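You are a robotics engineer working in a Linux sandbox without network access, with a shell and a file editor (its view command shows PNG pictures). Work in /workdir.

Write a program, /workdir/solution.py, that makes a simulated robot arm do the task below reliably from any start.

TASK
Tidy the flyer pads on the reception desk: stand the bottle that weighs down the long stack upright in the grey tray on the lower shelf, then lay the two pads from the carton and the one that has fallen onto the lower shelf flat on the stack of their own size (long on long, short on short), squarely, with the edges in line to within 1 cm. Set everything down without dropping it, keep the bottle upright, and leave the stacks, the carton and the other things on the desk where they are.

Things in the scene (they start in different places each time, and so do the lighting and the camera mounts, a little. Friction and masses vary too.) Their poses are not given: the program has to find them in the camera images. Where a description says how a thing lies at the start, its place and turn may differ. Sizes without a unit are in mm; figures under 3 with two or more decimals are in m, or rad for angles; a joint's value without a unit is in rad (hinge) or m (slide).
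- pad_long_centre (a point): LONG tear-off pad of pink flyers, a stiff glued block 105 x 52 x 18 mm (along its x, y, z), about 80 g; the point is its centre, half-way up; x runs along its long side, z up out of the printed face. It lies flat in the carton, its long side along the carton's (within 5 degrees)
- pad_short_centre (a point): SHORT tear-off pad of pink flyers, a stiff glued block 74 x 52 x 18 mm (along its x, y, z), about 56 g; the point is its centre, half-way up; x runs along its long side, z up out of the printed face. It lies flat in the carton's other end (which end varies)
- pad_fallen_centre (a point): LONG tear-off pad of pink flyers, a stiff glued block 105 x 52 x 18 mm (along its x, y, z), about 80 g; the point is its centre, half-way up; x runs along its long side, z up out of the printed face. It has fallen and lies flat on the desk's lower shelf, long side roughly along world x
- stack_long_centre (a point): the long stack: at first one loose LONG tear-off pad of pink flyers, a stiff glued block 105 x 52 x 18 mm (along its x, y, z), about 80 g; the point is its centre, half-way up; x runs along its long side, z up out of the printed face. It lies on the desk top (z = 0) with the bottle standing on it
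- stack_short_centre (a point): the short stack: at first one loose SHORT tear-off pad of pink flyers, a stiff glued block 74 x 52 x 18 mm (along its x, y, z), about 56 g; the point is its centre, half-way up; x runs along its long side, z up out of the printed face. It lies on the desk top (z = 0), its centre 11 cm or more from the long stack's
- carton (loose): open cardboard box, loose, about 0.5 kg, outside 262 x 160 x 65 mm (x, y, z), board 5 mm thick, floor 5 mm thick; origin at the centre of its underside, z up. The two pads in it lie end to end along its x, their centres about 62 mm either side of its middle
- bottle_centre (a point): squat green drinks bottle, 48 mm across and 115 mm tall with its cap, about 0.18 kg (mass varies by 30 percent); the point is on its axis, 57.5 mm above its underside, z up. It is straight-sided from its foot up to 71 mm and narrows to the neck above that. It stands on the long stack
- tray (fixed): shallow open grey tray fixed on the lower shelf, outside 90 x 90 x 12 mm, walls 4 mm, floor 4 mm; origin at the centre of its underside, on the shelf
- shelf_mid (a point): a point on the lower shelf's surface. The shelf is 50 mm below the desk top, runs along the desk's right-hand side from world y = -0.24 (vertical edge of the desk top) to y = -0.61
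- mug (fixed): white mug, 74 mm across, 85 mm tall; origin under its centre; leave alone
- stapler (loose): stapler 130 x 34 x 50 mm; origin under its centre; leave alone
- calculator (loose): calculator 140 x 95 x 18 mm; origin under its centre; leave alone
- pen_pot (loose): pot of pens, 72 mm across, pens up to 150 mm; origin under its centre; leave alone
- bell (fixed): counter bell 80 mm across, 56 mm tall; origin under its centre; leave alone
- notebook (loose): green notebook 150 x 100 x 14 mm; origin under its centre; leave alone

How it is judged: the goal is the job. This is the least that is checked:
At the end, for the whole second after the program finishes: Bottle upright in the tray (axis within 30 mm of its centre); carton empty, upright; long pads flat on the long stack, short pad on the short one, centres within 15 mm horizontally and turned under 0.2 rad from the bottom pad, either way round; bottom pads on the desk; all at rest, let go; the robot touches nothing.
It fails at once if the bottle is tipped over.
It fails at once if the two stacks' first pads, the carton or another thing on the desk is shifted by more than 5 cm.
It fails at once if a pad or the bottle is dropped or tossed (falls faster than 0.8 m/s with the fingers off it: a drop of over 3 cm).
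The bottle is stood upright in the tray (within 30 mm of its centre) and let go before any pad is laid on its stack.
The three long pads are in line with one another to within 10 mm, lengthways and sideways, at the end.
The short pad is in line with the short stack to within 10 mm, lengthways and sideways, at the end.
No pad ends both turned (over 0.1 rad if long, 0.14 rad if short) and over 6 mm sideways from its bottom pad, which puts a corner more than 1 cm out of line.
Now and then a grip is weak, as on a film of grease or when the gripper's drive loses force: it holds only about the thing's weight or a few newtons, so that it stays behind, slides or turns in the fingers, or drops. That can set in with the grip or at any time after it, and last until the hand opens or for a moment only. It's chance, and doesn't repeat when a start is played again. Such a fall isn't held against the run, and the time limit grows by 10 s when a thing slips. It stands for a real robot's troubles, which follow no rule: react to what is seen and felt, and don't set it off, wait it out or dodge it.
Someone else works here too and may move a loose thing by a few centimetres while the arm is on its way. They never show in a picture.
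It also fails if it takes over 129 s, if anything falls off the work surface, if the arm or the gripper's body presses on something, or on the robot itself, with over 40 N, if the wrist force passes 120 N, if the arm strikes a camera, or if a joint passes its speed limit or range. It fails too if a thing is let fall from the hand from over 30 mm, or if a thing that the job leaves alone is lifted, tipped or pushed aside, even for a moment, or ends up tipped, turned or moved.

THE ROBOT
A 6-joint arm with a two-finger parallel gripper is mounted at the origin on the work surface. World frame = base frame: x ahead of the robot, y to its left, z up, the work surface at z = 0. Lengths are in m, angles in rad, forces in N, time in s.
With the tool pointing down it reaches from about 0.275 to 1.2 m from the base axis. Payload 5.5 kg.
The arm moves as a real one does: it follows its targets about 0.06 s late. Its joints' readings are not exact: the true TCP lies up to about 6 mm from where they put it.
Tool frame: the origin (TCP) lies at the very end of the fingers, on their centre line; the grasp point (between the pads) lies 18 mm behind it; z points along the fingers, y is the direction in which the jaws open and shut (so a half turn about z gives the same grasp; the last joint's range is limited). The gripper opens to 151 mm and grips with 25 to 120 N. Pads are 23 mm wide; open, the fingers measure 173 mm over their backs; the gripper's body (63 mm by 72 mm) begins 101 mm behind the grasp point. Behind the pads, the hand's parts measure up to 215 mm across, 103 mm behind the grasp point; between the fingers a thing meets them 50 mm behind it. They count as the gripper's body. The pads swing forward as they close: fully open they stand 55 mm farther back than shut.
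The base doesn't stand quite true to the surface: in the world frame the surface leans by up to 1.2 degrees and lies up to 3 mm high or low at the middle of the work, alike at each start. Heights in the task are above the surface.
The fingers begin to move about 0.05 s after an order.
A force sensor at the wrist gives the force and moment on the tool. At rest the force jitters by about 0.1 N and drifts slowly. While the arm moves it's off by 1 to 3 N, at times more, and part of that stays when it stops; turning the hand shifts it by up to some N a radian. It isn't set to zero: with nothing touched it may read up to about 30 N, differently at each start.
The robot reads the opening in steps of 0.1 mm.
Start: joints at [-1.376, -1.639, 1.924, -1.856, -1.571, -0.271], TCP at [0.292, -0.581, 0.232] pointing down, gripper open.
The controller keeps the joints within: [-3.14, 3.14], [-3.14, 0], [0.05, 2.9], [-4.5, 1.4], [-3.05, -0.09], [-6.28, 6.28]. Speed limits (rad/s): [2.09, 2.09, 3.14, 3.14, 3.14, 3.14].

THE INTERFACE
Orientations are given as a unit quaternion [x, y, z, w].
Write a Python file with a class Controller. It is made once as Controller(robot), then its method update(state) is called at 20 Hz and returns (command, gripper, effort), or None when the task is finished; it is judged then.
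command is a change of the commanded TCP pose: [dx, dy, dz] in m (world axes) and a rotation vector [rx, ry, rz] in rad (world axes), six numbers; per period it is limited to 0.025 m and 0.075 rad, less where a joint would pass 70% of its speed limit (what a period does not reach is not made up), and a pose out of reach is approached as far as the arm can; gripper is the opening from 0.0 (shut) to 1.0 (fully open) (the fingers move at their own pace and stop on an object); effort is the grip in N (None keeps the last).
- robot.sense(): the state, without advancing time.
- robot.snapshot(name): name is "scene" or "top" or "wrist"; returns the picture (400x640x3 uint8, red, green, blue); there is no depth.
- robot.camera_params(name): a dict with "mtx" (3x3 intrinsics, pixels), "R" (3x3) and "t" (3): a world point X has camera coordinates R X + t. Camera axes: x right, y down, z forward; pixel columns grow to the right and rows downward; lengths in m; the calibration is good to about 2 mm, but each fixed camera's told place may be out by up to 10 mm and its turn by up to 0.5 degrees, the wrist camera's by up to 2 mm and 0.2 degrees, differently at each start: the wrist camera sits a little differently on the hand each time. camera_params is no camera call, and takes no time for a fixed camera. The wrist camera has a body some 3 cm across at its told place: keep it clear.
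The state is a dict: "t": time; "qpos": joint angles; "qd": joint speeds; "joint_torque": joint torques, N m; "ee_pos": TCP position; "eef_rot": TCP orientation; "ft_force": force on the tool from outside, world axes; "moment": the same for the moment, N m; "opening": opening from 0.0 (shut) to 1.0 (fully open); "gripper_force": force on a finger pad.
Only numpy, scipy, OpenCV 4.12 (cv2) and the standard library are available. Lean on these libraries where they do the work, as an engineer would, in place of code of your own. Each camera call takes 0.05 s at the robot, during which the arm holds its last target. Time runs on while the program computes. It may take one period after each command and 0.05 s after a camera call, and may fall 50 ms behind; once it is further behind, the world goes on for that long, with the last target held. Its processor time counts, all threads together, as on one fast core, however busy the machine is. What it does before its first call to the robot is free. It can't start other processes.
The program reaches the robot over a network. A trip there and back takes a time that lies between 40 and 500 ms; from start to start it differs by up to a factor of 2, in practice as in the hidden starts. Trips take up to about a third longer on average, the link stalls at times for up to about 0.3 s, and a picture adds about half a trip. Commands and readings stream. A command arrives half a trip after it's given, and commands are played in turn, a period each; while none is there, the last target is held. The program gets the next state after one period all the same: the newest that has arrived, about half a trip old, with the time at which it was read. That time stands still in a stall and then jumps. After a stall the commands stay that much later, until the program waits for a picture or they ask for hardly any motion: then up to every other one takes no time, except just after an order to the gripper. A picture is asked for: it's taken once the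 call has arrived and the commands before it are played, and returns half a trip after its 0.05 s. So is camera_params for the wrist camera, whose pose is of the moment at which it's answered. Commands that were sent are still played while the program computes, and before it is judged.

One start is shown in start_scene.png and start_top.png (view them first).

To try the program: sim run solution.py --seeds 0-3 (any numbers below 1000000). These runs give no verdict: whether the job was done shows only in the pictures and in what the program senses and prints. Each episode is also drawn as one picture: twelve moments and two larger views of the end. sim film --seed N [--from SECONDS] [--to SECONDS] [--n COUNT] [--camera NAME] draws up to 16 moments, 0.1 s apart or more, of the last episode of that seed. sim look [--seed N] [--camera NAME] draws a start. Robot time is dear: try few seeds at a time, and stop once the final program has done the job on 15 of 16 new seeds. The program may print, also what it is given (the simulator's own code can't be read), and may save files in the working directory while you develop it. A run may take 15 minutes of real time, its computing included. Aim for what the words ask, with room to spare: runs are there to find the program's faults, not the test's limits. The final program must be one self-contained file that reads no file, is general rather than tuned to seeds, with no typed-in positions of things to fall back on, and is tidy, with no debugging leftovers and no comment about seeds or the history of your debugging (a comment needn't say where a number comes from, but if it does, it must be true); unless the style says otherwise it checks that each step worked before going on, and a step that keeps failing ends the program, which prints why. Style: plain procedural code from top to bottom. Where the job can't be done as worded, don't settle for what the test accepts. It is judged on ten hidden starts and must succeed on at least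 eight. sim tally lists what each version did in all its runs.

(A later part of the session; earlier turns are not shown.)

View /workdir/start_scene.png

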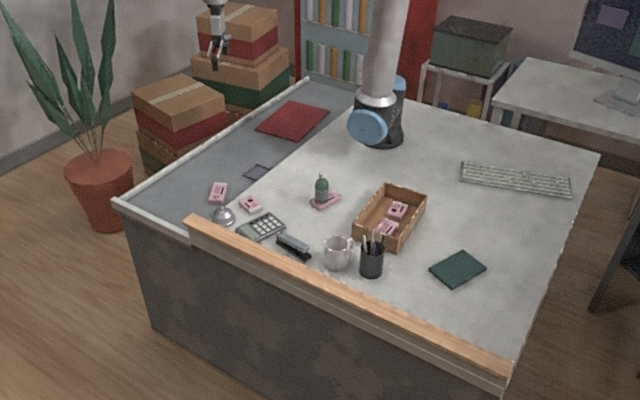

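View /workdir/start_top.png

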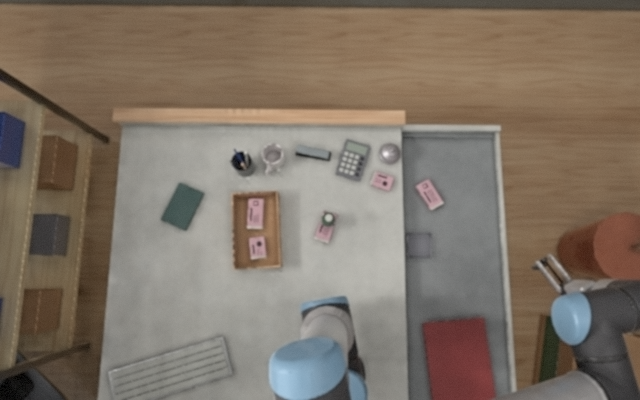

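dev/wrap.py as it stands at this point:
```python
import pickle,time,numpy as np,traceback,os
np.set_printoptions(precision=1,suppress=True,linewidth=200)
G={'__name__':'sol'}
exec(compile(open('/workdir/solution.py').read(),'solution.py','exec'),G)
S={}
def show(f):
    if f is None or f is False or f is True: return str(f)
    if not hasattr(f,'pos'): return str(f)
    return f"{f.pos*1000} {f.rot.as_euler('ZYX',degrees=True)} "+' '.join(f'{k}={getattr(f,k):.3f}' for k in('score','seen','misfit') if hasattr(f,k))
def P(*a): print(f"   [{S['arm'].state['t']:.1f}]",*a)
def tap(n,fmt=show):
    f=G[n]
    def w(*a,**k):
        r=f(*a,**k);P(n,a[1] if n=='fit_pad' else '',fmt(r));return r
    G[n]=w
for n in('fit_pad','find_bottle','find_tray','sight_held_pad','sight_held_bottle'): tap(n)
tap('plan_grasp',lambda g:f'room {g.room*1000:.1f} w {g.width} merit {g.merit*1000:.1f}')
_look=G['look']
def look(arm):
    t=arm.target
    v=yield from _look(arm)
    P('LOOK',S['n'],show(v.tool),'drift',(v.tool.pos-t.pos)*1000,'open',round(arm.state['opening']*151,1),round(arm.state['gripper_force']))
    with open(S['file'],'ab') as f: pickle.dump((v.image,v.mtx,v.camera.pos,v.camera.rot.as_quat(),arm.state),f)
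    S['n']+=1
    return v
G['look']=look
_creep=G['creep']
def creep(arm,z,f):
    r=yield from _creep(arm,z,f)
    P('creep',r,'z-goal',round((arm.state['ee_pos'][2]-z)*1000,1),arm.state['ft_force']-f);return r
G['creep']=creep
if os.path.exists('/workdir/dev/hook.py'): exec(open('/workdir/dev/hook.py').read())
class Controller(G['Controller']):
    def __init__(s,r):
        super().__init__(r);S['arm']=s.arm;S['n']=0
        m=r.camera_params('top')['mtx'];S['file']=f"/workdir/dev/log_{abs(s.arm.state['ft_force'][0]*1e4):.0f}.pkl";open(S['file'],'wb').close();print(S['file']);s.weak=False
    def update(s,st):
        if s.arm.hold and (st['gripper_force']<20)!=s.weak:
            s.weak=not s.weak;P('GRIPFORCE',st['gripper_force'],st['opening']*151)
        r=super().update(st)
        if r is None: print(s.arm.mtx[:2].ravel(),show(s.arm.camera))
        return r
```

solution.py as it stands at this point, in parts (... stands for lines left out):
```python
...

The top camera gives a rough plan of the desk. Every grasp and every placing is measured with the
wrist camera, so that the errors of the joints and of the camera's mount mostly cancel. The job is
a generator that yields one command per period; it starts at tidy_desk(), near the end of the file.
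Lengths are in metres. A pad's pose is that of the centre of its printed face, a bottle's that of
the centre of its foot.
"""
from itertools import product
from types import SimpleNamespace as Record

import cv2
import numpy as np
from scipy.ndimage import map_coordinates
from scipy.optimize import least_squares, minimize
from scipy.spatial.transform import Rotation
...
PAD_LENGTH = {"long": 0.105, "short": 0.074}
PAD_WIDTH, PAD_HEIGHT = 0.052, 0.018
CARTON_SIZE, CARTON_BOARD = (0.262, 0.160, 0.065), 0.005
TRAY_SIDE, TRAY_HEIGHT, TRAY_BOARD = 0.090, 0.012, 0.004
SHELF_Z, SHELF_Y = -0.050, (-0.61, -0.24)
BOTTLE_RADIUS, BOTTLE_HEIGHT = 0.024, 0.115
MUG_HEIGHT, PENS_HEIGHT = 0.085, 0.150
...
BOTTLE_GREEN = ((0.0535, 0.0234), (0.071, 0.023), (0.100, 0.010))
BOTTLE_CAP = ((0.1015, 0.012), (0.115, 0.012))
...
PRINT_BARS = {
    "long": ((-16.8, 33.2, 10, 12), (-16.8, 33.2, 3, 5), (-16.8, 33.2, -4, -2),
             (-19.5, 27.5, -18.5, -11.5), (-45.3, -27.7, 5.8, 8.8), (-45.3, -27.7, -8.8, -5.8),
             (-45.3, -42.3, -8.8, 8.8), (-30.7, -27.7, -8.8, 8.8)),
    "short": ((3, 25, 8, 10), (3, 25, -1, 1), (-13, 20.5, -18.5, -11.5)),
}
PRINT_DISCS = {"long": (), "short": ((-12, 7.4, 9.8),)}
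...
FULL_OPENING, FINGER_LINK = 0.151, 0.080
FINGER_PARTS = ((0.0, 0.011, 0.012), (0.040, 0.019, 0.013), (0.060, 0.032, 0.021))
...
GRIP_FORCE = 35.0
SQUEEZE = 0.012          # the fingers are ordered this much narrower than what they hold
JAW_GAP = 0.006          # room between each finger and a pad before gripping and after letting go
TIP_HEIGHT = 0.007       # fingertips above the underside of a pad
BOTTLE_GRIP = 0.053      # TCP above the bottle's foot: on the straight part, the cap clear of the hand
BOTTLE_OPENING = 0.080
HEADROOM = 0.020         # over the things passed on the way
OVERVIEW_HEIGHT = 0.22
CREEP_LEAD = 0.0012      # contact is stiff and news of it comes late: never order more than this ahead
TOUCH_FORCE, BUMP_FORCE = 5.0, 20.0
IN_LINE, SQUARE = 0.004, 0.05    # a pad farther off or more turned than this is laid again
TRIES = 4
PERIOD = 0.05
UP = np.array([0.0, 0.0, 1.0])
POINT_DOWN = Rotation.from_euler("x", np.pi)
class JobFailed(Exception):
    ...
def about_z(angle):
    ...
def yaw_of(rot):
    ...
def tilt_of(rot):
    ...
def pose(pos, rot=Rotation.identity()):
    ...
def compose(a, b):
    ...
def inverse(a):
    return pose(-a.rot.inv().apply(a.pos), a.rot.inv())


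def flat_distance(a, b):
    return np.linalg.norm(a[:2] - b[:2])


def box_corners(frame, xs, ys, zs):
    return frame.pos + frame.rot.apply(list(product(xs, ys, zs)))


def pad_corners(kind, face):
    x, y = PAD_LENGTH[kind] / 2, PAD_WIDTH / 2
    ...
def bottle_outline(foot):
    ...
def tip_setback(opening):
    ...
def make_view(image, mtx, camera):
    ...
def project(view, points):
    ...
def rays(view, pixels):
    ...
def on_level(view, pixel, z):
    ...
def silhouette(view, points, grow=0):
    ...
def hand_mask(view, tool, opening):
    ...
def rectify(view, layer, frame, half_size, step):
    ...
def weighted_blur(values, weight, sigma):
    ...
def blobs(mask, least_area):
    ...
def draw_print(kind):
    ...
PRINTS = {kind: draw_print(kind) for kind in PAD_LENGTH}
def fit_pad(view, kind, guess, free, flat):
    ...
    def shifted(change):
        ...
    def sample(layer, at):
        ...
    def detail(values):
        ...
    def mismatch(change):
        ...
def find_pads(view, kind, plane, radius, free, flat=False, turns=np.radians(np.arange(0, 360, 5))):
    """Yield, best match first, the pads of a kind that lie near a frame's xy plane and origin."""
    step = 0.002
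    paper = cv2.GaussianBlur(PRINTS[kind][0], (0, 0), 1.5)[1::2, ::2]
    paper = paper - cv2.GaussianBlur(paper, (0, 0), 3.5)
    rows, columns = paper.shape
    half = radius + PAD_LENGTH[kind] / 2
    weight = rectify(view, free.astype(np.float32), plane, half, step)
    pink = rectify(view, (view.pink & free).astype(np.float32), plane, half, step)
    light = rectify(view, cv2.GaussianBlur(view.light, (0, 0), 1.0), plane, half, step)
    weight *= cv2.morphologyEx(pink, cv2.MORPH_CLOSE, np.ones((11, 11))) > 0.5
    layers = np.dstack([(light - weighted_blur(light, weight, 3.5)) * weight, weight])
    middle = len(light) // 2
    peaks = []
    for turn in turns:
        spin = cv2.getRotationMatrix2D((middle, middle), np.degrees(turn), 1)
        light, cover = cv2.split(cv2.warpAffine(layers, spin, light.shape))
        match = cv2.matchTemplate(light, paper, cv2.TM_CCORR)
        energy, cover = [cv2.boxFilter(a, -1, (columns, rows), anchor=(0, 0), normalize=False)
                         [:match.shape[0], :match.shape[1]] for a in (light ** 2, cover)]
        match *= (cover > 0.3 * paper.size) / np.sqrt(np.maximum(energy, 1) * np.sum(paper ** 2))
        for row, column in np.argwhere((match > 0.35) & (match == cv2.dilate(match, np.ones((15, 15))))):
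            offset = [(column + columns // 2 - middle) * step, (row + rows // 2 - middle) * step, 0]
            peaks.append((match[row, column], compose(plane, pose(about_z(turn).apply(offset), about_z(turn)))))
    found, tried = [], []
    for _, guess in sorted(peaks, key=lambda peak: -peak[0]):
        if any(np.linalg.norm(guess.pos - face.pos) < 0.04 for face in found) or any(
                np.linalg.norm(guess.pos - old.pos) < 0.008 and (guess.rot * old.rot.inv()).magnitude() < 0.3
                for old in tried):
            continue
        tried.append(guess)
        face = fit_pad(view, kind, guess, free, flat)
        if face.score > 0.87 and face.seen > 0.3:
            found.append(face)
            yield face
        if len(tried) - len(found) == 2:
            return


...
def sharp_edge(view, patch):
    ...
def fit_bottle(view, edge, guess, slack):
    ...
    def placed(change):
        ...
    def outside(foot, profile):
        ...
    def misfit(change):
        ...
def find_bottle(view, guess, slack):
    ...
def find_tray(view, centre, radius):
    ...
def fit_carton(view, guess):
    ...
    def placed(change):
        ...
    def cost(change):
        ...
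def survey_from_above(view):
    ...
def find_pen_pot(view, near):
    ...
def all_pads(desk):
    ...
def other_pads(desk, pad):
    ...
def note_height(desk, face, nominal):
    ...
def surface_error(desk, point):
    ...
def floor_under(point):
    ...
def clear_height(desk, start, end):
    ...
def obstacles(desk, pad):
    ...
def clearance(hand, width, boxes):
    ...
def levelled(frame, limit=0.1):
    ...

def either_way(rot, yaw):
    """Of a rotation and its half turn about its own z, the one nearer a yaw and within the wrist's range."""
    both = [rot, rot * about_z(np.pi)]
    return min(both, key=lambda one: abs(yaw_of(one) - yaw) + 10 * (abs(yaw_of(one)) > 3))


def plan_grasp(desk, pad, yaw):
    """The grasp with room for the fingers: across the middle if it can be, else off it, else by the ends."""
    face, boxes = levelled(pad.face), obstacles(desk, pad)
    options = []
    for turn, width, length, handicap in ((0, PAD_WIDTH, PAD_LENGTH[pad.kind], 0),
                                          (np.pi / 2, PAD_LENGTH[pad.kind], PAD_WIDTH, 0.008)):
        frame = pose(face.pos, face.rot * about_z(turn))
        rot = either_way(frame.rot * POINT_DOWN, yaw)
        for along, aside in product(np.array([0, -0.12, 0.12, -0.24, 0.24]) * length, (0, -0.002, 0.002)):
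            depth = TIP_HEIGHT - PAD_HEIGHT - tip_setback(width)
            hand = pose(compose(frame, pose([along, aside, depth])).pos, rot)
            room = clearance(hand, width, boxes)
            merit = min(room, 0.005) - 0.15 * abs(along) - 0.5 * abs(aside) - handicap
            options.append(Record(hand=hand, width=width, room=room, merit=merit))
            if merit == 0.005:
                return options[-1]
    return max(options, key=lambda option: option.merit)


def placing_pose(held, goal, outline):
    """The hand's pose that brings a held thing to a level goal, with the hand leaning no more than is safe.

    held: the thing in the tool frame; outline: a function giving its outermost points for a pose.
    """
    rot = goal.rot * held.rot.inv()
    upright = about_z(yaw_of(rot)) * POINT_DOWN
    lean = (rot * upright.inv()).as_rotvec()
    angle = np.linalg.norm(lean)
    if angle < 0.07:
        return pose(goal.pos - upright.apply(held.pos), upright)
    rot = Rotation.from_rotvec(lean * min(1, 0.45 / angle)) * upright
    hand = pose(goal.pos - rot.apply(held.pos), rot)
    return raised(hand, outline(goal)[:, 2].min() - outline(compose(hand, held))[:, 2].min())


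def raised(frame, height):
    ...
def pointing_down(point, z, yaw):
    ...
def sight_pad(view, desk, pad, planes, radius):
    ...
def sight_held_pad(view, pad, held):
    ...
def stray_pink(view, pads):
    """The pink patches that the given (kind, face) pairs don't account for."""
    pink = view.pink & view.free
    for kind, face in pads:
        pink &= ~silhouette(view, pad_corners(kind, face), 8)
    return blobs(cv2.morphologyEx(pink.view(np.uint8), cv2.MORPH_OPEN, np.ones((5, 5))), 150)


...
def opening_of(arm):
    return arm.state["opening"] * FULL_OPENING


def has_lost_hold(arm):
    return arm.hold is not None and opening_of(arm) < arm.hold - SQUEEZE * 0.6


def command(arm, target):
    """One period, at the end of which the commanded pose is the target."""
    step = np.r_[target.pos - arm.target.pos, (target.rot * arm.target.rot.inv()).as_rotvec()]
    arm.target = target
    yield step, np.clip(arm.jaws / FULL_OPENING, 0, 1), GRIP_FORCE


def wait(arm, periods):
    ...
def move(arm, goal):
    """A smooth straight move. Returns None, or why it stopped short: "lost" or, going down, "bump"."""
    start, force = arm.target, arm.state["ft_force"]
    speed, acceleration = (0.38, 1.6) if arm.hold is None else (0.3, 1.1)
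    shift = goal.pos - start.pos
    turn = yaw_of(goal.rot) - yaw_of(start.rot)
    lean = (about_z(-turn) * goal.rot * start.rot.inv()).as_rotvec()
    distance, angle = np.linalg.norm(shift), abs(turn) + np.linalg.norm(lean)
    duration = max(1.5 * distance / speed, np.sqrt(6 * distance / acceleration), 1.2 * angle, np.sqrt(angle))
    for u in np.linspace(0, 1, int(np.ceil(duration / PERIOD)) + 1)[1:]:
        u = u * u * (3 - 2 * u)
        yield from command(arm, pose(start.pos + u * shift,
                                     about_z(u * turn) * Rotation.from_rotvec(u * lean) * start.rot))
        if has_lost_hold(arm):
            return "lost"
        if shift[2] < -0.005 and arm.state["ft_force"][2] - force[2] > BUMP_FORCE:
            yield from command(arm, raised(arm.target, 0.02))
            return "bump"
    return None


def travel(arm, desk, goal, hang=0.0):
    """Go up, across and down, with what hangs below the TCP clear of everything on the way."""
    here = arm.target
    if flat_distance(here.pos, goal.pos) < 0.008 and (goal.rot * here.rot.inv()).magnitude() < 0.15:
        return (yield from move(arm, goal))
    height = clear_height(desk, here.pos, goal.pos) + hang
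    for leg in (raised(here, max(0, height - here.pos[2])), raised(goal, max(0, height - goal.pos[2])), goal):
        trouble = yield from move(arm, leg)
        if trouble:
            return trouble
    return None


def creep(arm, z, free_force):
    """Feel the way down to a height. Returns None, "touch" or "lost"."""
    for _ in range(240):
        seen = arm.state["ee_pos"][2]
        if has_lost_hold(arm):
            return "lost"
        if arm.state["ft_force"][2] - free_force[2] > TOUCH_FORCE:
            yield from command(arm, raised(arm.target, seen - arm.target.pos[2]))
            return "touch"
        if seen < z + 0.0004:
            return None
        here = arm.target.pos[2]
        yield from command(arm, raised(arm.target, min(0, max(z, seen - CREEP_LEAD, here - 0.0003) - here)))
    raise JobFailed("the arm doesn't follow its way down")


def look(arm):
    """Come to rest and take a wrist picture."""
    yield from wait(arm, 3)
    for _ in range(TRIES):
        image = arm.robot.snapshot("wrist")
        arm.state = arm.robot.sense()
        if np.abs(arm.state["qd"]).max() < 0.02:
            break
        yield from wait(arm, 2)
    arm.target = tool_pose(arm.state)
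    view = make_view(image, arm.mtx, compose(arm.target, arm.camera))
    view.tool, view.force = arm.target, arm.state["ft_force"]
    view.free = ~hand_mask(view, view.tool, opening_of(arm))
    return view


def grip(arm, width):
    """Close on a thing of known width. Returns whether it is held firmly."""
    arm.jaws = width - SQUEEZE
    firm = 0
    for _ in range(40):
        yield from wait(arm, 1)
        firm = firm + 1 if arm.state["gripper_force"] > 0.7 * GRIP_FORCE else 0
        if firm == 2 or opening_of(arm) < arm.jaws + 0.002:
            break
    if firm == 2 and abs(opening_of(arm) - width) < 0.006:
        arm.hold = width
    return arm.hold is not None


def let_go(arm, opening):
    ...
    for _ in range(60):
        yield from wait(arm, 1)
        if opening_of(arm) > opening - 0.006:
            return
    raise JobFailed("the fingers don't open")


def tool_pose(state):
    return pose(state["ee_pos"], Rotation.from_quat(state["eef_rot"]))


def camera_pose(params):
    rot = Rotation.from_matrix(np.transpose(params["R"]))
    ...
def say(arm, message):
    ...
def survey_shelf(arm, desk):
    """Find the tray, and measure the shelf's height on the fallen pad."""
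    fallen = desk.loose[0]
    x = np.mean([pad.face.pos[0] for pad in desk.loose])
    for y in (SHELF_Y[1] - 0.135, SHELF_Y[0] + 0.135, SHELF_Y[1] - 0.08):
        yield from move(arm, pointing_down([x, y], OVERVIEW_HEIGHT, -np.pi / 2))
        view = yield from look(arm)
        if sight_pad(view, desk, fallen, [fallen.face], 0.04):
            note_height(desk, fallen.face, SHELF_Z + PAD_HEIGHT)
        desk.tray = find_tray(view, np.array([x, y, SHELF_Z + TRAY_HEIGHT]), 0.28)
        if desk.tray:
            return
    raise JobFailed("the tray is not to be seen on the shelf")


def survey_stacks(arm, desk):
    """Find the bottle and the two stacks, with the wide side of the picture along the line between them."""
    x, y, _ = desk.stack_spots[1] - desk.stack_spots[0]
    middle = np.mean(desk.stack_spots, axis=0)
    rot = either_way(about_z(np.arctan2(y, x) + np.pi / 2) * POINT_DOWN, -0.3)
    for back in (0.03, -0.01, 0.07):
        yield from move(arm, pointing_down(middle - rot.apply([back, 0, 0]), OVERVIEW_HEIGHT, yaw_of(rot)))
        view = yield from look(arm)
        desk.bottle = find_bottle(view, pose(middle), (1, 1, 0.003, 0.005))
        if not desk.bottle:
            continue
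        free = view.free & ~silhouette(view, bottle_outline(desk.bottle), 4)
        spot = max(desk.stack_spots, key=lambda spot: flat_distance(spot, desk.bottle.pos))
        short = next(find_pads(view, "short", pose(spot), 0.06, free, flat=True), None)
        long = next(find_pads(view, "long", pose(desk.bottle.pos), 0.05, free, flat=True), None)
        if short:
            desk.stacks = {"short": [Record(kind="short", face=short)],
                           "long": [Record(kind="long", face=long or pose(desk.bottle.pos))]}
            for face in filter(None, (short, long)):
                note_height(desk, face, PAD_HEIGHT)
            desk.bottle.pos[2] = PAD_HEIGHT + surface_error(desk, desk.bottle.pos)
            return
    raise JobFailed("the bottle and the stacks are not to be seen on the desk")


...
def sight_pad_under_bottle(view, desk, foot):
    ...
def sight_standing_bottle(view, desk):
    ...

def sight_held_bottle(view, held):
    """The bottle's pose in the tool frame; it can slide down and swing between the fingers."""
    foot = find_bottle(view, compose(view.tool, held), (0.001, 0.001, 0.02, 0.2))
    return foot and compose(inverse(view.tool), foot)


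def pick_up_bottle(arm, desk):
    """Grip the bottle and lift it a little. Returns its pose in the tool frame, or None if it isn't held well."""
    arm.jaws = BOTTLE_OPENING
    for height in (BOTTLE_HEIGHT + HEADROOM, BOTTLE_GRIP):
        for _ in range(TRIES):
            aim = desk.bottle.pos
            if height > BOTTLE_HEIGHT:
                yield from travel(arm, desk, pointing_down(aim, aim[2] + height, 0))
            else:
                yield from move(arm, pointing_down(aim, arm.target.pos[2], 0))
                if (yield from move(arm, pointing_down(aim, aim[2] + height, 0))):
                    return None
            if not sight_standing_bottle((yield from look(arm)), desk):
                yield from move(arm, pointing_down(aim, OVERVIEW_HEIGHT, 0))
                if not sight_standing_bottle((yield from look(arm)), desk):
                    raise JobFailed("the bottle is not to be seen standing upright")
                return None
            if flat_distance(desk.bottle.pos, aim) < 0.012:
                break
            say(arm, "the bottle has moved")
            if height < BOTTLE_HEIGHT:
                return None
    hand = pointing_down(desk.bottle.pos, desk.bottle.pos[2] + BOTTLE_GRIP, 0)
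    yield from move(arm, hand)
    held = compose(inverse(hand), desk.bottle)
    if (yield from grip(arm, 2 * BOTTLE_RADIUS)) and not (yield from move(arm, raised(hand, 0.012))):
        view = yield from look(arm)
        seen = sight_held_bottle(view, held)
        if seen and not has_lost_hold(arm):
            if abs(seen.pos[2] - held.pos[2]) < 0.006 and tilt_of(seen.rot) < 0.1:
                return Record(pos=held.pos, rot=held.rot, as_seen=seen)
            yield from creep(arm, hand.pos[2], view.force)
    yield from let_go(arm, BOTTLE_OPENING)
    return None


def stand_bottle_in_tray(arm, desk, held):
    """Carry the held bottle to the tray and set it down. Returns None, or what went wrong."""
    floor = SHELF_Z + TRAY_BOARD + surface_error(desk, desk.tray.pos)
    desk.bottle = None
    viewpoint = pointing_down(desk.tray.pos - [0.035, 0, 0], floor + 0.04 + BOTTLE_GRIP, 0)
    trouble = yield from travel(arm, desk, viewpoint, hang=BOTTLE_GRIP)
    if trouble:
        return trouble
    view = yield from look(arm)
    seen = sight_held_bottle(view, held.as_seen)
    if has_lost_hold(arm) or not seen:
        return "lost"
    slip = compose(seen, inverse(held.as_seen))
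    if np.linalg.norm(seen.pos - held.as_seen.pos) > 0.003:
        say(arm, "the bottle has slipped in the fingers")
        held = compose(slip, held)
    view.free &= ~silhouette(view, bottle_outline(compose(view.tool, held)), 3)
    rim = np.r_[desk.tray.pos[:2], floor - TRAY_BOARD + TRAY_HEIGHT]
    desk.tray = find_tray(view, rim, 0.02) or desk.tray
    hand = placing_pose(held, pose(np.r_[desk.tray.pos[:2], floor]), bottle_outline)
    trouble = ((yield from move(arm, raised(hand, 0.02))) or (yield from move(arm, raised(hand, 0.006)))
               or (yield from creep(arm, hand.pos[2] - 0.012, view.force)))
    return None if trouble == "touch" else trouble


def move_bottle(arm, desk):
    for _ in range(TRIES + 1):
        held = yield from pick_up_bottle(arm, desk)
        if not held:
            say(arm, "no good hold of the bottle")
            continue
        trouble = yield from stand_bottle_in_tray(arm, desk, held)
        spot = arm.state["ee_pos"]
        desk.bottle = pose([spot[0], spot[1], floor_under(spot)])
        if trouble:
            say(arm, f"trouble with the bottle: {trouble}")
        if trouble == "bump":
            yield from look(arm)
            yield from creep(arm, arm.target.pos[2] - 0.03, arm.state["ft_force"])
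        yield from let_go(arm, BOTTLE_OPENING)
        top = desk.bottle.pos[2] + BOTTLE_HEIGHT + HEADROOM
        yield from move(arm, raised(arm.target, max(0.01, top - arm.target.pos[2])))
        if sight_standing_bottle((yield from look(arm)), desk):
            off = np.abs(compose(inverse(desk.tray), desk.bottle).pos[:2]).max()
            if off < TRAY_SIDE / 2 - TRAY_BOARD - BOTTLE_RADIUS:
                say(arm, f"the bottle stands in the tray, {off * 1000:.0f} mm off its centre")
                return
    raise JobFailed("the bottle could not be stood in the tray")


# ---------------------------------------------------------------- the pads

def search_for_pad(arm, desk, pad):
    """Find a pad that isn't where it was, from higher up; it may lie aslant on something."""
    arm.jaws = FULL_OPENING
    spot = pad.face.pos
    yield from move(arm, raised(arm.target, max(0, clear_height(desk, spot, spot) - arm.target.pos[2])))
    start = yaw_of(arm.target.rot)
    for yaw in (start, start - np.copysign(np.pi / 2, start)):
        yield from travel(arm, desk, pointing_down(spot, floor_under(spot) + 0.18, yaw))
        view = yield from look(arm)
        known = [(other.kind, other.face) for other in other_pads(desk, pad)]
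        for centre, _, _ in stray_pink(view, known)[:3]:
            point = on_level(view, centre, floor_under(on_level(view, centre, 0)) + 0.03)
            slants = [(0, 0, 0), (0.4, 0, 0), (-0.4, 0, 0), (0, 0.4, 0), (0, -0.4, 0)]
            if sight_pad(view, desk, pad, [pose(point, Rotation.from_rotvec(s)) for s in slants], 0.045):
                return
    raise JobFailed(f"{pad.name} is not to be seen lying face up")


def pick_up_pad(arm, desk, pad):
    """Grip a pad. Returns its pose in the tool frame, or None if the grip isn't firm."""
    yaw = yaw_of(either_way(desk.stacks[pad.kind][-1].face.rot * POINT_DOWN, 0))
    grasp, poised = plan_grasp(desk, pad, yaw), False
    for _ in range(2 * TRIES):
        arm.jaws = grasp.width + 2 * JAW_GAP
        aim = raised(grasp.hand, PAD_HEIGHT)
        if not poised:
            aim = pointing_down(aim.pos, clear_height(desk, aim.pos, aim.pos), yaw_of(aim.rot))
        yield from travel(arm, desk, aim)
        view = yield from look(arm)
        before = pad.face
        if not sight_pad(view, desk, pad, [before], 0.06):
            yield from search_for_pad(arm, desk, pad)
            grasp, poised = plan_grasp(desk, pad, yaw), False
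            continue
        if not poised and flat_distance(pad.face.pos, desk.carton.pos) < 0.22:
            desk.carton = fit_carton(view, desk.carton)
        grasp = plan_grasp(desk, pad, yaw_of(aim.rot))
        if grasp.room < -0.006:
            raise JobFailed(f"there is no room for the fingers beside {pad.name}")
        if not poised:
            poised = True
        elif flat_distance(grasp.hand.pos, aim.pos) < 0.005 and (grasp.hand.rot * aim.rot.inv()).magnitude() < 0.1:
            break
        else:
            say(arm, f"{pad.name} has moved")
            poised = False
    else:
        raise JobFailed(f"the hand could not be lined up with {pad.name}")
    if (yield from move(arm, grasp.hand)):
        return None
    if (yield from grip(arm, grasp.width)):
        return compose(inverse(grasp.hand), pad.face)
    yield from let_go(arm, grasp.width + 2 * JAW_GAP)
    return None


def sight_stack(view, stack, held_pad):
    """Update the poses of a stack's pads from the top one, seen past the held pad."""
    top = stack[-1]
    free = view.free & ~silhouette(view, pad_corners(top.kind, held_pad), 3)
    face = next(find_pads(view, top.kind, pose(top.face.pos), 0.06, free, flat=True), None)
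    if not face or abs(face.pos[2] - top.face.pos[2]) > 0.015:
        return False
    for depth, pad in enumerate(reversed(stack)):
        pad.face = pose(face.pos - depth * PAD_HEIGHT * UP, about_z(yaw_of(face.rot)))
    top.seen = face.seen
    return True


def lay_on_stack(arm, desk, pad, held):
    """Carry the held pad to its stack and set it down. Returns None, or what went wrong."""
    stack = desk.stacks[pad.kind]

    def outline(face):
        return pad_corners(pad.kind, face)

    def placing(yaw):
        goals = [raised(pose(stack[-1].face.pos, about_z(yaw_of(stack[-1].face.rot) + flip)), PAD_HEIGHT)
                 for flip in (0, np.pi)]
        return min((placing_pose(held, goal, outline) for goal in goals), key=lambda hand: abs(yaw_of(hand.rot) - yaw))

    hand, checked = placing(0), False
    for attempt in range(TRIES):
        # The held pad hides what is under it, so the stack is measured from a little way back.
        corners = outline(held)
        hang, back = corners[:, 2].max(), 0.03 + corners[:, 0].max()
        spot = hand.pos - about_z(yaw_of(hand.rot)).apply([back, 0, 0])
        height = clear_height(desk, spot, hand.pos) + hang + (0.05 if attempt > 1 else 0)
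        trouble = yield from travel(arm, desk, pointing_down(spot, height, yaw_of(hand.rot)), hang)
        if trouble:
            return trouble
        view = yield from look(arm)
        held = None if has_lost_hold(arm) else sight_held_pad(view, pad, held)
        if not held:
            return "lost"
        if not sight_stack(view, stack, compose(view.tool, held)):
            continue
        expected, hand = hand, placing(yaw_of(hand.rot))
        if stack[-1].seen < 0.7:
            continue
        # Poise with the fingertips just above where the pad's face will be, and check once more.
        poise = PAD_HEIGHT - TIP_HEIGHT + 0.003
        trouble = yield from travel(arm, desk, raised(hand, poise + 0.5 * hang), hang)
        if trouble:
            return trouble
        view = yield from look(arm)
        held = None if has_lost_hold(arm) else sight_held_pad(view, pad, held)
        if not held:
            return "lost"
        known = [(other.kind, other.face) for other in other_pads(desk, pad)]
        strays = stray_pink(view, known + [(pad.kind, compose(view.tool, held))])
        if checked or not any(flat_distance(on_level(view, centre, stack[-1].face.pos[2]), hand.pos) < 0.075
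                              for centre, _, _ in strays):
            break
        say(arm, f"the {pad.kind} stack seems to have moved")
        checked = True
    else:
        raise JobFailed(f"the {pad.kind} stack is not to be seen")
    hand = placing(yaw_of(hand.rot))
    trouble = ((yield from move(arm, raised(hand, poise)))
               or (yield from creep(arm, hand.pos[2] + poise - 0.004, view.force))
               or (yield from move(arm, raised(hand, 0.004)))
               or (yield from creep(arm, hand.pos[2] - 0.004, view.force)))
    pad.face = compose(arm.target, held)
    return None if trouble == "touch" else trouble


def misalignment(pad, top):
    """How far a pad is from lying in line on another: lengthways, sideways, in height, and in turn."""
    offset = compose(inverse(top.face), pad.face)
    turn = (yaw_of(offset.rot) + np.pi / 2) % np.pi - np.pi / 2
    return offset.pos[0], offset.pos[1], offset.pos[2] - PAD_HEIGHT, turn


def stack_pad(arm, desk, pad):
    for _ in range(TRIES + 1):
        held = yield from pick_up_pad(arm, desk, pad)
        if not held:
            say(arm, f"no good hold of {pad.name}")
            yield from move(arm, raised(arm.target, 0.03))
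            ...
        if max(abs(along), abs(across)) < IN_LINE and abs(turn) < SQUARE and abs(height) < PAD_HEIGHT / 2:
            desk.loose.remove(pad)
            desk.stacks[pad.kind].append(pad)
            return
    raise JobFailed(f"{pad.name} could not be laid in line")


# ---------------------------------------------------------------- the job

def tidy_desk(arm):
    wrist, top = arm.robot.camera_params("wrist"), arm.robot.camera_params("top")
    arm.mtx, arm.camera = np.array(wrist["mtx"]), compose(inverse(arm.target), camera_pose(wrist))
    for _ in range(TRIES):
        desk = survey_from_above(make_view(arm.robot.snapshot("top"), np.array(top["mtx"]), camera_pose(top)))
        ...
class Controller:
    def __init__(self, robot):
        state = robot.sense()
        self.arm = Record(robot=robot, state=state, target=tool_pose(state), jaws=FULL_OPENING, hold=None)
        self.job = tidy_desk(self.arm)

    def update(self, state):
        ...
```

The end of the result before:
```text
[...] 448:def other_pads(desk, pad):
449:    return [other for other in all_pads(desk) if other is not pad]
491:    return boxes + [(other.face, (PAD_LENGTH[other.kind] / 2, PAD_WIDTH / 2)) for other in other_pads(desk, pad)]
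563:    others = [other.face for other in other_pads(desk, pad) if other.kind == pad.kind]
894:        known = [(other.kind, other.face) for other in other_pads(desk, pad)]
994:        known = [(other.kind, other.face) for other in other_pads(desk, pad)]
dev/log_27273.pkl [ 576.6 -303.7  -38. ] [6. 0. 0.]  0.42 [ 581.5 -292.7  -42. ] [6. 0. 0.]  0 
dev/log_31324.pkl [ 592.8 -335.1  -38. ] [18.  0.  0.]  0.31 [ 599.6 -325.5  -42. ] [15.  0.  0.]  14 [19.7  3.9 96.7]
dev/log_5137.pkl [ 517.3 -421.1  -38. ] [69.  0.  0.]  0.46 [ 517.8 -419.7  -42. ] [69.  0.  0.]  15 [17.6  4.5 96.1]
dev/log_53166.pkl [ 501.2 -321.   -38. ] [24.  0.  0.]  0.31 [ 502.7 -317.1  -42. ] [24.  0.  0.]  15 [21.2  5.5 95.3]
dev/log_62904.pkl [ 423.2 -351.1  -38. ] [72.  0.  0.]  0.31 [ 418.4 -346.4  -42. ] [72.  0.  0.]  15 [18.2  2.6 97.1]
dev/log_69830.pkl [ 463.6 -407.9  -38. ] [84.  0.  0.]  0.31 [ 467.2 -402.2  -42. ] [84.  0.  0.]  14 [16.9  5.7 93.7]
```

```bash
cd /workdir; python3 - <<'E'
exec(open('/workdir/dev/ed.py').read())
rep("find_tray(view, rim, 0.02)","find_tray(view, rim, 0.03)")
rep("face.score > 0.87","face.score > 0.85")
rep('''Returns None, or why it stopped short: "lost" or, going down, "bump"."""''','''Returns None, or why it stopped short: "lost" or "bump"."""''')
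rep('''        if shift[2] < -0.005 and arm.state["ft_force"][2] - force[2] > BUMP_FORCE:
            yield from command(arm, raised(arm.target, 0.02))
            return "bump"
''','''        if distance > 0.005 and (arm.state["ft_force"] - force) @ shift / distance < -BUMP_FORCE:
            for _ in range(2):
                back = min(0.01, u * distance / 2) * shift / distance
                yield from command(arm, pose(arm.target.pos - back, arm.target.rot))
            return "bump"
''')
rep('''    start, force = arm.target, arm.state["ft_force"]
    speed,''','''    start, force = arm.target, arm.free_force
    speed,''')
rep("def creep(arm, z, free_force):","def creep(arm, z):")
rep('''arm.state["ft_force"][2] - free_force[2] > TOUCH_FORCE''','''arm.state["ft_force"][2] - arm.free_force[2] > TOUCH_FORCE''')
rep("for _ in range(240):","for _ in range(500):")
rep('''    """Come to rest and take a wrist picture."""''','''    """Come to rest, take a wrist picture, and note the force read while nothing is touched."""''')
rep('''    arm.target = tool_pose(arm.state)
    view = make_view(image, arm.mtx, compose(arm.target, arm.camera))
    view.tool, view.force = arm.target, arm.state["ft_force"]
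''','''    arm.target, arm.free_force = tool_pose(arm.state), np.array(arm.state["ft_force"])
    view = make_view(image, arm.mtx, compose(arm.target, arm.camera))
    view.tool = arm.target
''')
rep("def tool_pose(",'''def release(arm, opening, trouble):
    """Let go; what is still held after a bump is first lowered until it touches."""
    if trouble == "bump":
        yield from look(arm)
        yield from creep(arm, arm.target.pos[2] - 0.03)
    yield from let_go(arm, opening)


def tool_pose(''')
rep("jaws=FULL_OPENING, hold=None)","jaws=FULL_OPENING, hold=None,\n                          free_force=np.array(state[\"ft_force\"]))")

between("def pick_up_bottle(","# ---------------------------------------------------------------- the job",'''def pick_up_bottle(arm, desk):
    """Grip the bottle and lift it a little. Returns its pose in the tool frame, or None if it isn't held well."""
    arm.jaws = BOTTLE_OPENING
    for height in (BOTTLE_HEIGHT + HEADROOM, BOTTLE_GRIP):
        aim = desk.bottle.pos
        if height == BOTTLE_GRIP:
            yield from move(arm, pointing_down(aim, arm.target.pos[2], 0))
        if (yield from travel(arm, desk, pointing_down(aim, aim[2] + height, 0))):
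            return None
        if not sight_standing_bottle((yield from look(arm)), desk):
            yield from move(arm, pointing_down(aim, OVERVIEW_HEIGHT, 0))
            if not sight_standing_bottle((yield from look(arm)), desk):
                raise JobFailed("the bottle is not to be seen standing upright")
            return None
    if flat_distance(desk.bottle.pos, aim) > 0.012:
        return None
    hand = pointing_down(desk.bottle.pos, desk.bottle.pos[2] + BOTTLE_GRIP, 0)
    yield from move(arm, hand)
    held = compose(inverse(hand), desk.bottle)
    if (yield from grip(arm, 2 * BOTTLE_RADIUS)) and not (yield from move(arm, raised(hand, 0.012))):
        held.first_sight = seen = sight_held_bottle((yield from look(arm)), held)
        if seen and grips_firmly(arm) and abs(seen.pos[2] - held.pos[2]) < 0.006 and tilt_of(seen.rot) < 0.1:
            return held
        yield from creep(arm, hand.pos[2])
    yield from let_go(arm, BOTTLE_OPENING)
    return None


def stand_bottle_in_tray(arm, desk, held):
    """Carry the held bottle to the tray and set it down. Returns None, or what went wrong."""
    floor = SHELF_Z + TRAY_BOARD + surface_error(desk, desk.tray.pos)
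    desk.bottle = None
    viewpoint = pointing_down(desk.tray.pos - [0.035, 0, 0], floor + 0.04 + BOTTLE_GRIP, 0)
    trouble = yield from travel(arm, desk, viewpoint, hang=BOTTLE_GRIP)
    if trouble:
        return trouble
    view = yield from look(arm)
    if has_lost_hold(arm):
        return "lost"
    seen = sight_held_bottle(view, held.first_sight)
    if seen and np.linalg.norm(seen.pos - held.first_sight.pos) > 0.003:
        say(arm, "the bottle has slipped in the fingers")
        held = compose(compose(seen, inverse(held.first_sight)), held)
    view.free &= ~silhouette(view, bottle_outline(compose(view.tool, held)), 3)
    rim = np.r_[desk.tray.pos[:2], floor - TRAY_BOARD + TRAY_HEIGHT]
    desk.tray = find_tray(view, rim, 0.03) or desk.tray
    hand = placing_pose(held, pose(np.r_[desk.tray.pos[:2], floor]), bottle_outline)
    trouble = ((yield from move(arm, raised(hand, 0.02))) or (yield from move(arm, raised(hand, 0.006)))
               or (yield from creep(arm, hand.pos[2] - 0.015)))
    return None if trouble == "touch" else trouble


def move_bottle(arm, desk):
    for _ in range(TRIES + 1):
        held = yield from pick_up_bottle(arm, desk)
        if not held:
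            say(arm, "no good hold of the bottle")
            continue
        trouble = yield from stand_bottle_in_tray(arm, desk, held)
        if trouble:
            say(arm, f"trouble with the bottle: {trouble}")
        spot = arm.state["ee_pos"]
        desk.bottle = pose([spot[0], spot[1], floor_under(spot)])
        yield from release(arm, 2 * (BOTTLE_RADIUS + JAW_GAP) + 0.004, trouble)
        top = desk.bottle.pos[2] + BOTTLE_HEIGHT + HEADROOM
        yield from move(arm, raised(arm.target, max(0.01, top - arm.target.pos[2])))
        if sight_standing_bottle((yield from look(arm)), desk):
            off = np.abs(compose(inverse(desk.tray), desk.bottle).pos[:2]).max()
            if off < TRAY_SIDE / 2 - TRAY_BOARD - BOTTLE_RADIUS:
                say(arm, f"the bottle stands in the tray, {off * 1000:.0f} mm off its centre")
                return
    raise JobFailed("the bottle could not be stood in the tray")


# ---------------------------------------------------------------- the pads

def search_for_pad(arm, desk, pad):
    """Find a pad that isn't where it was, from higher up; it may lie aslant on something."""
    spot, first_yaw = pad.face.pos, yaw_of(arm.target.rot)
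    slants = Rotation.from_rotvec([(0, 0, 0), (0.4, 0, 0), (-0.4, 0, 0), (0, 0.4, 0), (0, -0.4, 0)])
    for yaw in (first_yaw, first_yaw - np.copysign(np.pi / 2, first_yaw)):
        yield from travel(arm, desk, pointing_down(spot, 0.18, yaw))
        yield from let_go(arm, FULL_OPENING)
        view = yield from look(arm)
        for centre, _, _ in stray_pink(view, other_pads(desk, pad))[:3]:
            point = on_level(view, centre, floor_under(on_level(view, centre, 0)) + 0.03)
            if sight_pad(view, desk, pad, [pose(point, slant) for slant in slants], 0.045):
                return
    raise JobFailed(f"{pad.name} is not to be seen lying face up")


def pick_up_pad(arm, desk, pad):
    """Grip a pad, after a look from above and one from just over it. Returns its pose in the tool frame, or None."""
    yaw = np.clip(yaw_of(either_way(desk.stacks[pad.kind][-1].face.rot, 0)), -1, 1)
    grasp, poised = plan_grasp(desk, pad, yaw), False
    for _ in range(2 * TRIES):
        arm.jaws = grasp.width + 2 * JAW_GAP
        aim = compose(grasp.hand, pose([0, 0, -PAD_HEIGHT]))
        if not poised:
            aim = pointing_down(pad.face.pos, clear_height(desk, aim.pos, aim.pos), yaw_of(aim.rot))
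        if (yield from travel(arm, desk, aim)):
            return None
        view = yield from look(arm)
        if not sight_pad(view, desk, pad, [levelled(pad.face)], 0.06):
            yield from search_for_pad(arm, desk, pad)
            grasp, poised = plan_grasp(desk, pad, yaw), False
            continue
        if not poised and flat_distance(pad.face.pos, desk.carton.pos) < 0.22:
            desk.carton = fit_carton(view, desk.carton)
        planned, grasp = grasp, plan_grasp(desk, pad, yaw_of(aim.rot), grasp if poised else None)
        if not poised:
            poised = pad.face.seen > 0.7
        elif (np.linalg.norm(grasp.hand.pos - planned.hand.pos) < 0.006
              and (grasp.hand.rot * planned.hand.rot.inv()).magnitude() < 0.15):
            break
        if poised and (grasp.room < -0.006 or tilt_of(grasp.hand.rot) > 0.7):
            raise JobFailed(f"there is no room for the fingers beside {pad.name}")
    else:
        raise JobFailed(f"the hand could not be lined up with {pad.name}")
    if (yield from move(arm, grasp.hand)):
        return None
    if not (yield from grip(arm, grasp.width)):
        yield from let_go(arm, grasp.width + 2 * JAW_GAP)
        return None
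    return compose(inverse(grasp.hand), pad.face)


def sight_stack(view, stack, held_face):
    """Update a stack's pose from its top pad, seen past the held one. Returns the share of that pad seen."""
    top = stack[-1]
    free = view.free & ~silhouette(view, pad_corners(top.kind, held_face), 3)
    face = next(find_pads(view, top.kind, pose(top.face.pos), 0.06, free, flat=True), None)
    if not face or abs(face.pos[2] - top.face.pos[2]) > 0.015:
        return 0
    for depth, pad in enumerate(reversed(stack)):
        pad.face = raised(levelled(face), -depth * PAD_HEIGHT)
    return face.seen


def pose_on_stack(desk, pad, held, yaw):
    """The hand's pose that lays the held pad on its stack, of the two ways round the one nearer a yaw."""
    top = desk.stacks[pad.kind][-1].face
    hands = [placing_pose(held, compose(top, pose(PAD_HEIGHT * UP, about_z(turn))), partial(pad_corners, pad.kind))
             for turn in (0, np.pi)]
    return min(hands, key=lambda hand: abs(yaw_of(hand.rot) - yaw))


def lay_on_stack(arm, desk, pad, held):
    """Carry the held pad to its stack and set it down. Returns None, or what went wrong."""
    stack = desk.stacks[pad.kind]
    poise = PAD_HEIGHT - TIP_HEIGHT + 0.003    # the fingertips are then above where the pad's face will be
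    hand, extra_height, doubted = pose_on_stack(desk, pad, held, 0), 0, False
    for _ in range(TRIES):
        # The held pad hides what is under it, so the stack is measured from a little way back.
        front, _, hang = pad_corners(pad.kind, held).max(axis=0)
        yaw = yaw_of(hand.rot)
        spot = hand.pos - about_z(yaw).apply([front + 0.03, 0, 0])
        height = clear_height(desk, spot, hand.pos) + hang + extra_height
        trouble = yield from travel(arm, desk, pointing_down(spot, height, yaw), hang)
        view = yield from look(arm)
        if trouble or has_lost_hold(arm):
            return trouble or "lost"
        held = sight_held_pad(view, pad, held) or held
        seen = sight_stack(view, stack, compose(view.tool, held))
        hand = pose_on_stack(desk, pad, held, yaw)
        if seen < 0.7:
            extra_height = 0.04
            continue
        # Just over the stack: has the pad slipped, does the stack show where it should not?
        trouble = yield from travel(arm, desk, raised(hand, poise), hang)
        view = yield from look(arm)
        if trouble or has_lost_hold(arm):
            return trouble or "lost"
        held = sight_held_pad(view, pad, held) or held
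        pad.face = compose(view.tool, held)
        if doubted or all(flat_distance(on_level(view, centre, stack[-1].face.pos[2]), hand.pos) > 0.075
                          for centre, _, _ in stray_pink(view, all_pads(desk))):
            break
        say(arm, f"the {pad.kind} stack seems to have moved")
        doubted = True
    else:
        raise JobFailed(f"the {pad.kind} stack is not to be seen")
    # Creep where the fingertips would strike the pad if it had dropped, and again where it touches down.
    hand = pose_on_stack(desk, pad, held, yaw)
    trouble = ((yield from move(arm, raised(hand, poise))) or (yield from creep(arm, hand.pos[2] + poise - 0.004))
               or (yield from move(arm, raised(hand, 0.005))) or (yield from creep(arm, hand.pos[2] - 0.003)))
    pad.face = compose(arm.target, held)
    return None if trouble == "touch" else trouble


def stack_pad(arm, desk, pad):
    stack = desk.stacks[pad.kind]
    for _ in range(TRIES + 1):
        held = yield from pick_up_pad(arm, desk, pad)
        if not held:
            say(arm, f"no good hold of {pad.name}")
            continue
        opening = arm.hold + 2 * JAW_GAP
        trouble = yield from lay_on_stack(arm, desk, pad, held)
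        if trouble:
            say(arm, f"trouble with {pad.name}: {trouble}")
            spot = arm.lost_at if trouble == "lost" else arm.target.pos
            pad.face = pose([spot[0], spot[1], floor_under(spot) + PAD_HEIGHT], about_z(yaw_of(arm.target.rot)))
        yield from release(arm, opening, trouble)
        if trouble:
            continue
        yield from move(arm, raised(arm.target, 0.06))
        if not sight_pad((yield from look(arm)), desk, pad, [levelled(pad.face, np.pi)], 0.04):
            continue
        offset = compose(inverse(stack[-1].face), pad.face)
        along, across, height = offset.pos - PAD_HEIGHT * UP
        turn = yaw_of(either_way(offset.rot, 0))
        say(arm, f"{pad.name} lies {along * 1000:.1f} mm along, {across * 1000:.1f} mm across "
                 f"and {turn:.3f} rad turned from the one below")
        if max(abs(along), abs(across)) < IN_LINE and abs(turn) < SQUARE and abs(height) < PAD_HEIGHT / 2:
            pad.face = levelled(pad.face, np.pi)
            desk.loose.remove(pad)
            stack.append(pad)
            return
    raise JobFailed(f"{pad.name} could not be laid in line")


''')
rep("from itertools import product\n","from functools import partial\nfrom itertools import product\n")
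rep('''    """The pink patches that the given (kind, face) pairs don't account for."""''','''    """The pink patches that the given pads don't account for."""''')
rep('''    for kind, face in pads:
        pink &= ~silhouette(view, pad_corners(kind, face), 8)''','''    for pad in pads:
        pink &= ~silhouette(view, pad_corners(pad.kind, pad.face), 8)''')
rep("def command(",'''def grips_firmly(arm):
    return arm.state["gripper_force"] > 0.7 * GRIP_FORCE


def command(''')
rep('''firm + 1 if arm.state["gripper_force"] > 0.7 * GRIP_FORCE else 0''','firm + 1 if grips_firmly(arm) else 0')
rep('''arm.lost_at if trouble == "lost" else arm.target.pos''','''arm.state["ee_pos"]''')
rep('''        view = yield from look(arm)
        if trouble or has_lost_hold(arm):
            return trouble or "lost"
        held = sight_held_pad(view, pad, held) or held
        seen''','''        if trouble:
            return trouble
        view = yield from look(arm)
        if has_lost_hold(arm):
            return "lost"
        held = sight_held_pad(view, pad, held) or held
        seen''')
rep('''        view = yield from look(arm)
        if trouble or has_lost_hold(arm):
            return trouble or "lost"
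''','''        if trouble:
            return trouble
        view = yield from look(arm)
        if has_lost_hold(arm):
            return "lost"
''')
between("def plan_grasp(","def placing_pose(",'''def plan_grasp(desk, pad, yaw):
    """The grasp with room for the fingers: across the middle if it can be, else off it, else by the ends."""
    face, boxes = levelled(pad.face), obstacles(desk, pad)
    length, best = PAD_LENGTH[pad.kind], None
    for turn, width, span, handicap in ((0, PAD_WIDTH, length, 0), (np.pi / 2, length, PAD_WIDTH, 0.008)):
        frame = compose(face, pose([0, 0, TIP_HEIGHT - PAD_HEIGHT - tip_setback(width)], about_z(turn)))
        rot = either_way(frame.rot * POINT_DOWN, yaw)
        for shift in product(np.array([0, -0.12, 0.12, -0.24, 0.24]) * span, (0, -0.002, 0.002), (0, 0.003)):
            hand = pose(frame.pos + frame.rot.apply(shift), rot)
            room = clearance(hand, width, boxes)
            fault = max(0, 0.004 - room) + np.abs(shift) @ [0.15, 0.5, 0.5] + handicap
            if not best or fault < best.fault:
                best = Record(hand=hand, in_pad=compose(inverse(face), hand), width=width, room=room, fault=fault)
            if fault == 0:
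                return best
    return best


''')
rep('''        if not poised and flat_distance(pad.face.pos, desk.carton.pos) < 0.22:
            desk.carton = fit_carton(view, desk.carton)
        planned, grasp = grasp, plan_grasp(desk, pad, yaw_of(aim.rot), grasp if poised else None)
        if not poised:
            poised = pad.face.seen > 0.7
        elif (np.linalg.norm(grasp.hand.pos - planned.hand.pos) < 0.006
              and (grasp.hand.rot * planned.hand.rot.inv()).magnitude() < 0.15):
            break
''','''        hand = compose(levelled(pad.face), grasp.in_pad)
        if poised and flat_distance(hand.pos, grasp.hand.pos) < 0.005 and turn_between(hand, grasp.hand) < 0.15:
            break
        if not poised and flat_distance(pad.face.pos, desk.carton.pos) < 0.22:
            desk.carton = fit_carton(view, desk.carton)
        grasp, poised = plan_grasp(desk, pad, np.clip(yaw_of(aim.rot), -1.4, 1.4)), pad.face.seen > 0.7
''')
rep("    if (yield from move(arm, grasp.hand)):","    if (yield from move(arm, hand)):")
rep("    return compose(inverse(grasp.hand), pad.face)","    return compose(inverse(hand), pad.face)")
rep("def box_corners(",'''def turn_between(a, b):
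    return (a.rot * b.rot.inv()).magnitude()


def box_corners(''')
rep("(goal.rot * here.rot.inv()).magnitude() < 0.15","turn_between(here, goal) < 0.15")
rep("(guess.rot * old.rot.inv()).magnitude() < 0.3","turn_between(guess, old) < 0.3")
rep(" + 10 * (abs(yaw_of(one)) > 3))",")")
rep("the one nearer a yaw and within the wrist's range.","the one nearer a yaw.")
save()
E
sed -i "s/merit {g.merit/fault {g.fault/; s/def creep(arm,z,f):/def creep(arm,z):/; s/_creep(arm,z,f)/_creep(arm,z)/; s/arm.state\['ft_force'\]-f)/arm.state['ft_force']-arm.free_force)/" dev/wrap.py; wc solution.py; sed -n '/^# -* moving/,/^# -* the bottle/p' solution.py
```

```text
 1072  6019 50320 solution.py
# ---------------------------------------------------------------- moving

def opening_of(arm):
    return arm.state["opening"] * FULL_OPENING


def has_lost_hold(arm):
    return arm.hold is not None and opening_of(arm) < arm.hold - SQUEEZE * 0.6


def grips_firmly(arm):
    return arm.state["gripper_force"] > 0.7 * GRIP_FORCE


def command(arm, target):
    """One period, at the end of which the commanded pose is the target."""
    step = np.r_[target.pos - arm.target.pos, (target.rot * arm.target.rot.inv()).as_rotvec()]
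    arm.target = target
    yield step, np.clip(arm.jaws / FULL_OPENING, 0, 1), GRIP_FORCE


def wait(arm, periods):
    for _ in range(periods):
        yield from command(arm, arm.target)


def move(arm, goal):
    """A smooth straight move. Returns None, or why it stopped short: "lost" or "bump"."""
    start, force = arm.target, arm.free_force
    speed, acceleration = (0.38, 1.6) if arm.hold is None else (0.3, 1.1)
    shift = goal.pos - start.pos
    turn = yaw_of(goal.rot) - yaw_of(start.rot)
    lean = (about_z(-turn) * goal.rot * start.rot.inv()).as_rotvec()
    distance, angle = np.linalg.norm(shift), abs(turn) + np.linalg.norm(lean)
    duration = max(1.5 * distance / speed, np.sqrt(6 * distance / acceleration), 1.2 * angle, np.sqrt(angle))
    for u in np.linspace(0, 1, int(np.ceil(duration / PERIOD)) + 1)[1:]:
        u = u * u * (3 - 2 * u)
        yield from command(arm, pose(start.pos + u * shift,
                                     about_z(u * turn) * Rotation.from_rotvec(u * lean) * start.rot))
        if has_lost_hold(arm):
            return "lost"
        if distance > 0.005 and (arm.state["ft_force"] - force) @ shift / distance < -BUMP_FORCE:
            for _ in range(2):
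                back = min(0.01, u * distance / 2) * shift / distance
                yield from command(arm, pose(arm.target.pos - back, arm.target.rot))
            return "bump"
    return None


def travel(arm, desk, goal, hang=0.0):
    """Go up, across and down, with what hangs below the TCP clear of everything on the way."""
    here = arm.target
    if flat_distance(here.pos, goal.pos) < 0.008 and turn_between(here, goal) < 0.15:
        return (yield from move(arm, goal))
    height = clear_height(desk, here.pos, goal.pos) + hang
    for leg in (raised(here, max(0, height - here.pos[2])), raised(goal, max(0, height - goal.pos[2])), goal):
        trouble = yield from move(arm, leg)
        if trouble:
            return trouble
    return None


def creep(arm, z):
    """Feel the way down to a height. Returns None, "touch" or "lost"."""
    for _ in range(500):
        seen = arm.state["ee_pos"][2]
        if has_lost_hold(arm):
            return "lost"
        if arm.state["ft_force"][2] - arm.free_force[2] > TOUCH_FORCE:
            yield from command(arm, raised(arm.target, seen - arm.target.pos[2]))
            return "touch"
        if seen < z + 0.0004:
            return None
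        here = arm.target.pos[2]
        yield from command(arm, raised(arm.target, min(0, max(z, seen - CREEP_LEAD, here - 0.0003) - here)))
    raise JobFailed("the arm doesn't follow its way down")


def look(arm):
    """Come to rest, take a wrist picture, and note the force read while nothing is touched."""
    yield from wait(arm, 3)
    for _ in range(TRIES):
        image = arm.robot.snapshot("wrist")
        arm.state = arm.robot.sense()
        if np.abs(arm.state["qd"]).max() < 0.02:
            break
        yield from wait(arm, 2)
    arm.target, arm.free_force = tool_pose(arm.state), np.array(arm.state["ft_force"])
    view = make_view(image, arm.mtx, compose(arm.target, arm.camera))
    view.tool = arm.target
    view.free = ~hand_mask(view, view.tool, opening_of(arm))
    return view


def grip(arm, width):
    """Close on a thing of known width. Returns whether it is held firmly."""
    arm.jaws = width - SQUEEZE
    firm = 0
    for _ in range(40):
        yield from wait(arm, 1)
        firm = firm + 1 if grips_firmly(arm) else 0
        if firm == 2 or opening_of(arm) < arm.jaws + 0.002:
            break
    if firm == 2 and abs(opening_of(arm) - width) < 0.006:
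        arm.hold = width
    return arm.hold is not None


def let_go(arm, opening):
    arm.jaws, arm.hold = opening, None
    for _ in range(60):
        yield from wait(arm, 1)
        if opening_of(arm) > opening - 0.006:
            return
    raise JobFailed("the fingers don't open")


def release(arm, opening, trouble):
    """Let go; what is still held after a bump is first lowered until it touches."""
    if trouble == "bump":
        yield from look(arm)
        yield from creep(arm, arm.target.pos[2] - 0.03)
    yield from let_go(arm, opening)


def tool_pose(state):
    return pose(state["ee_pos"], Rotation.from_quat(state["eef_rot"]))


def camera_pose(params):
    rot = Rotation.from_matrix(np.transpose(params["R"]))
    return pose(-rot.apply(params["t"]), rot)


def say(arm, message):
    print(f"{arm.state['t']:6.1f} s  {message}")


# ---------------------------------------------------------------- the first look round

def survey_shelf(arm, desk):
    """Find the tray, and measure the shelf's height on the fallen pad."""
    fallen = desk.loose[0]
    x = np.mean([pad.face.pos[0] for pad in desk.loose])
    for y in (SHELF_Y[1] - 0.135, SHELF_Y[0] + 0.135, SHELF_Y[1] - 0.08):
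        yield from move(arm, pointing_down([x, y], OVERVIEW_HEIGHT, -np.pi / 2))
        view = yield from look(arm)
        if sight_pad(view, desk, fallen, [fallen.face], 0.04):
            note_height(desk, fallen.face, SHELF_Z + PAD_HEIGHT)
        desk.tray = find_tray(view, np.array([x, y, SHELF_Z + TRAY_HEIGHT]), 0.28)
        if desk.tray:
            return
    raise JobFailed("the tray is not to be seen on the shelf")


def survey_stacks(arm, desk):
    """Find the bottle and the two stacks, with the wide side of the picture along the line between them."""
    x, y, _ = desk.stack_spots[1] - desk.stack_spots[0]
    middle = np.mean(desk.stack_spots, axis=0)
    rot = either_way(about_z(np.arctan2(y, x) + np.pi / 2) * POINT_DOWN, -0.3)
    for back in (0.03, -0.01, 0.07):
        yield from move(arm, pointing_down(middle - rot.apply([back, 0, 0]), OVERVIEW_HEIGHT, yaw_of(rot)))
        view = yield from look(arm)
        desk.bottle = find_bottle(view, pose(middle), (1, 1, 0.003, 0.005))
        if not desk.bottle:
            continue
        free = view.free & ~silhouette(view, bottle_outline(desk.bottle), 4)
        spot = max(desk.stack_spots, key=lambda spot: flat_distance(spot, desk.bottle.pos))
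        short = next(find_pads(view, "short", pose(spot), 0.06, free, flat=True), None)
        long = next(find_pads(view, "long", pose(desk.bottle.pos), 0.05, free, flat=True), None)
        if short:
            desk.stacks = {"short": [Record(kind="short", face=short)],
                           "long": [Record(kind="long", face=long or pose(desk.bottle.pos))]}
            for face in filter(None, (short, long)):
                note_height(desk, face, PAD_HEIGHT)
            desk.bottle.pos[2] = PAD_HEIGHT + surface_error(desk, desk.bottle.pos)
            return
    raise JobFailed("the bottle and the stacks are not to be seen on the desk")


# ---------------------------------------------------------------- the bottle
```

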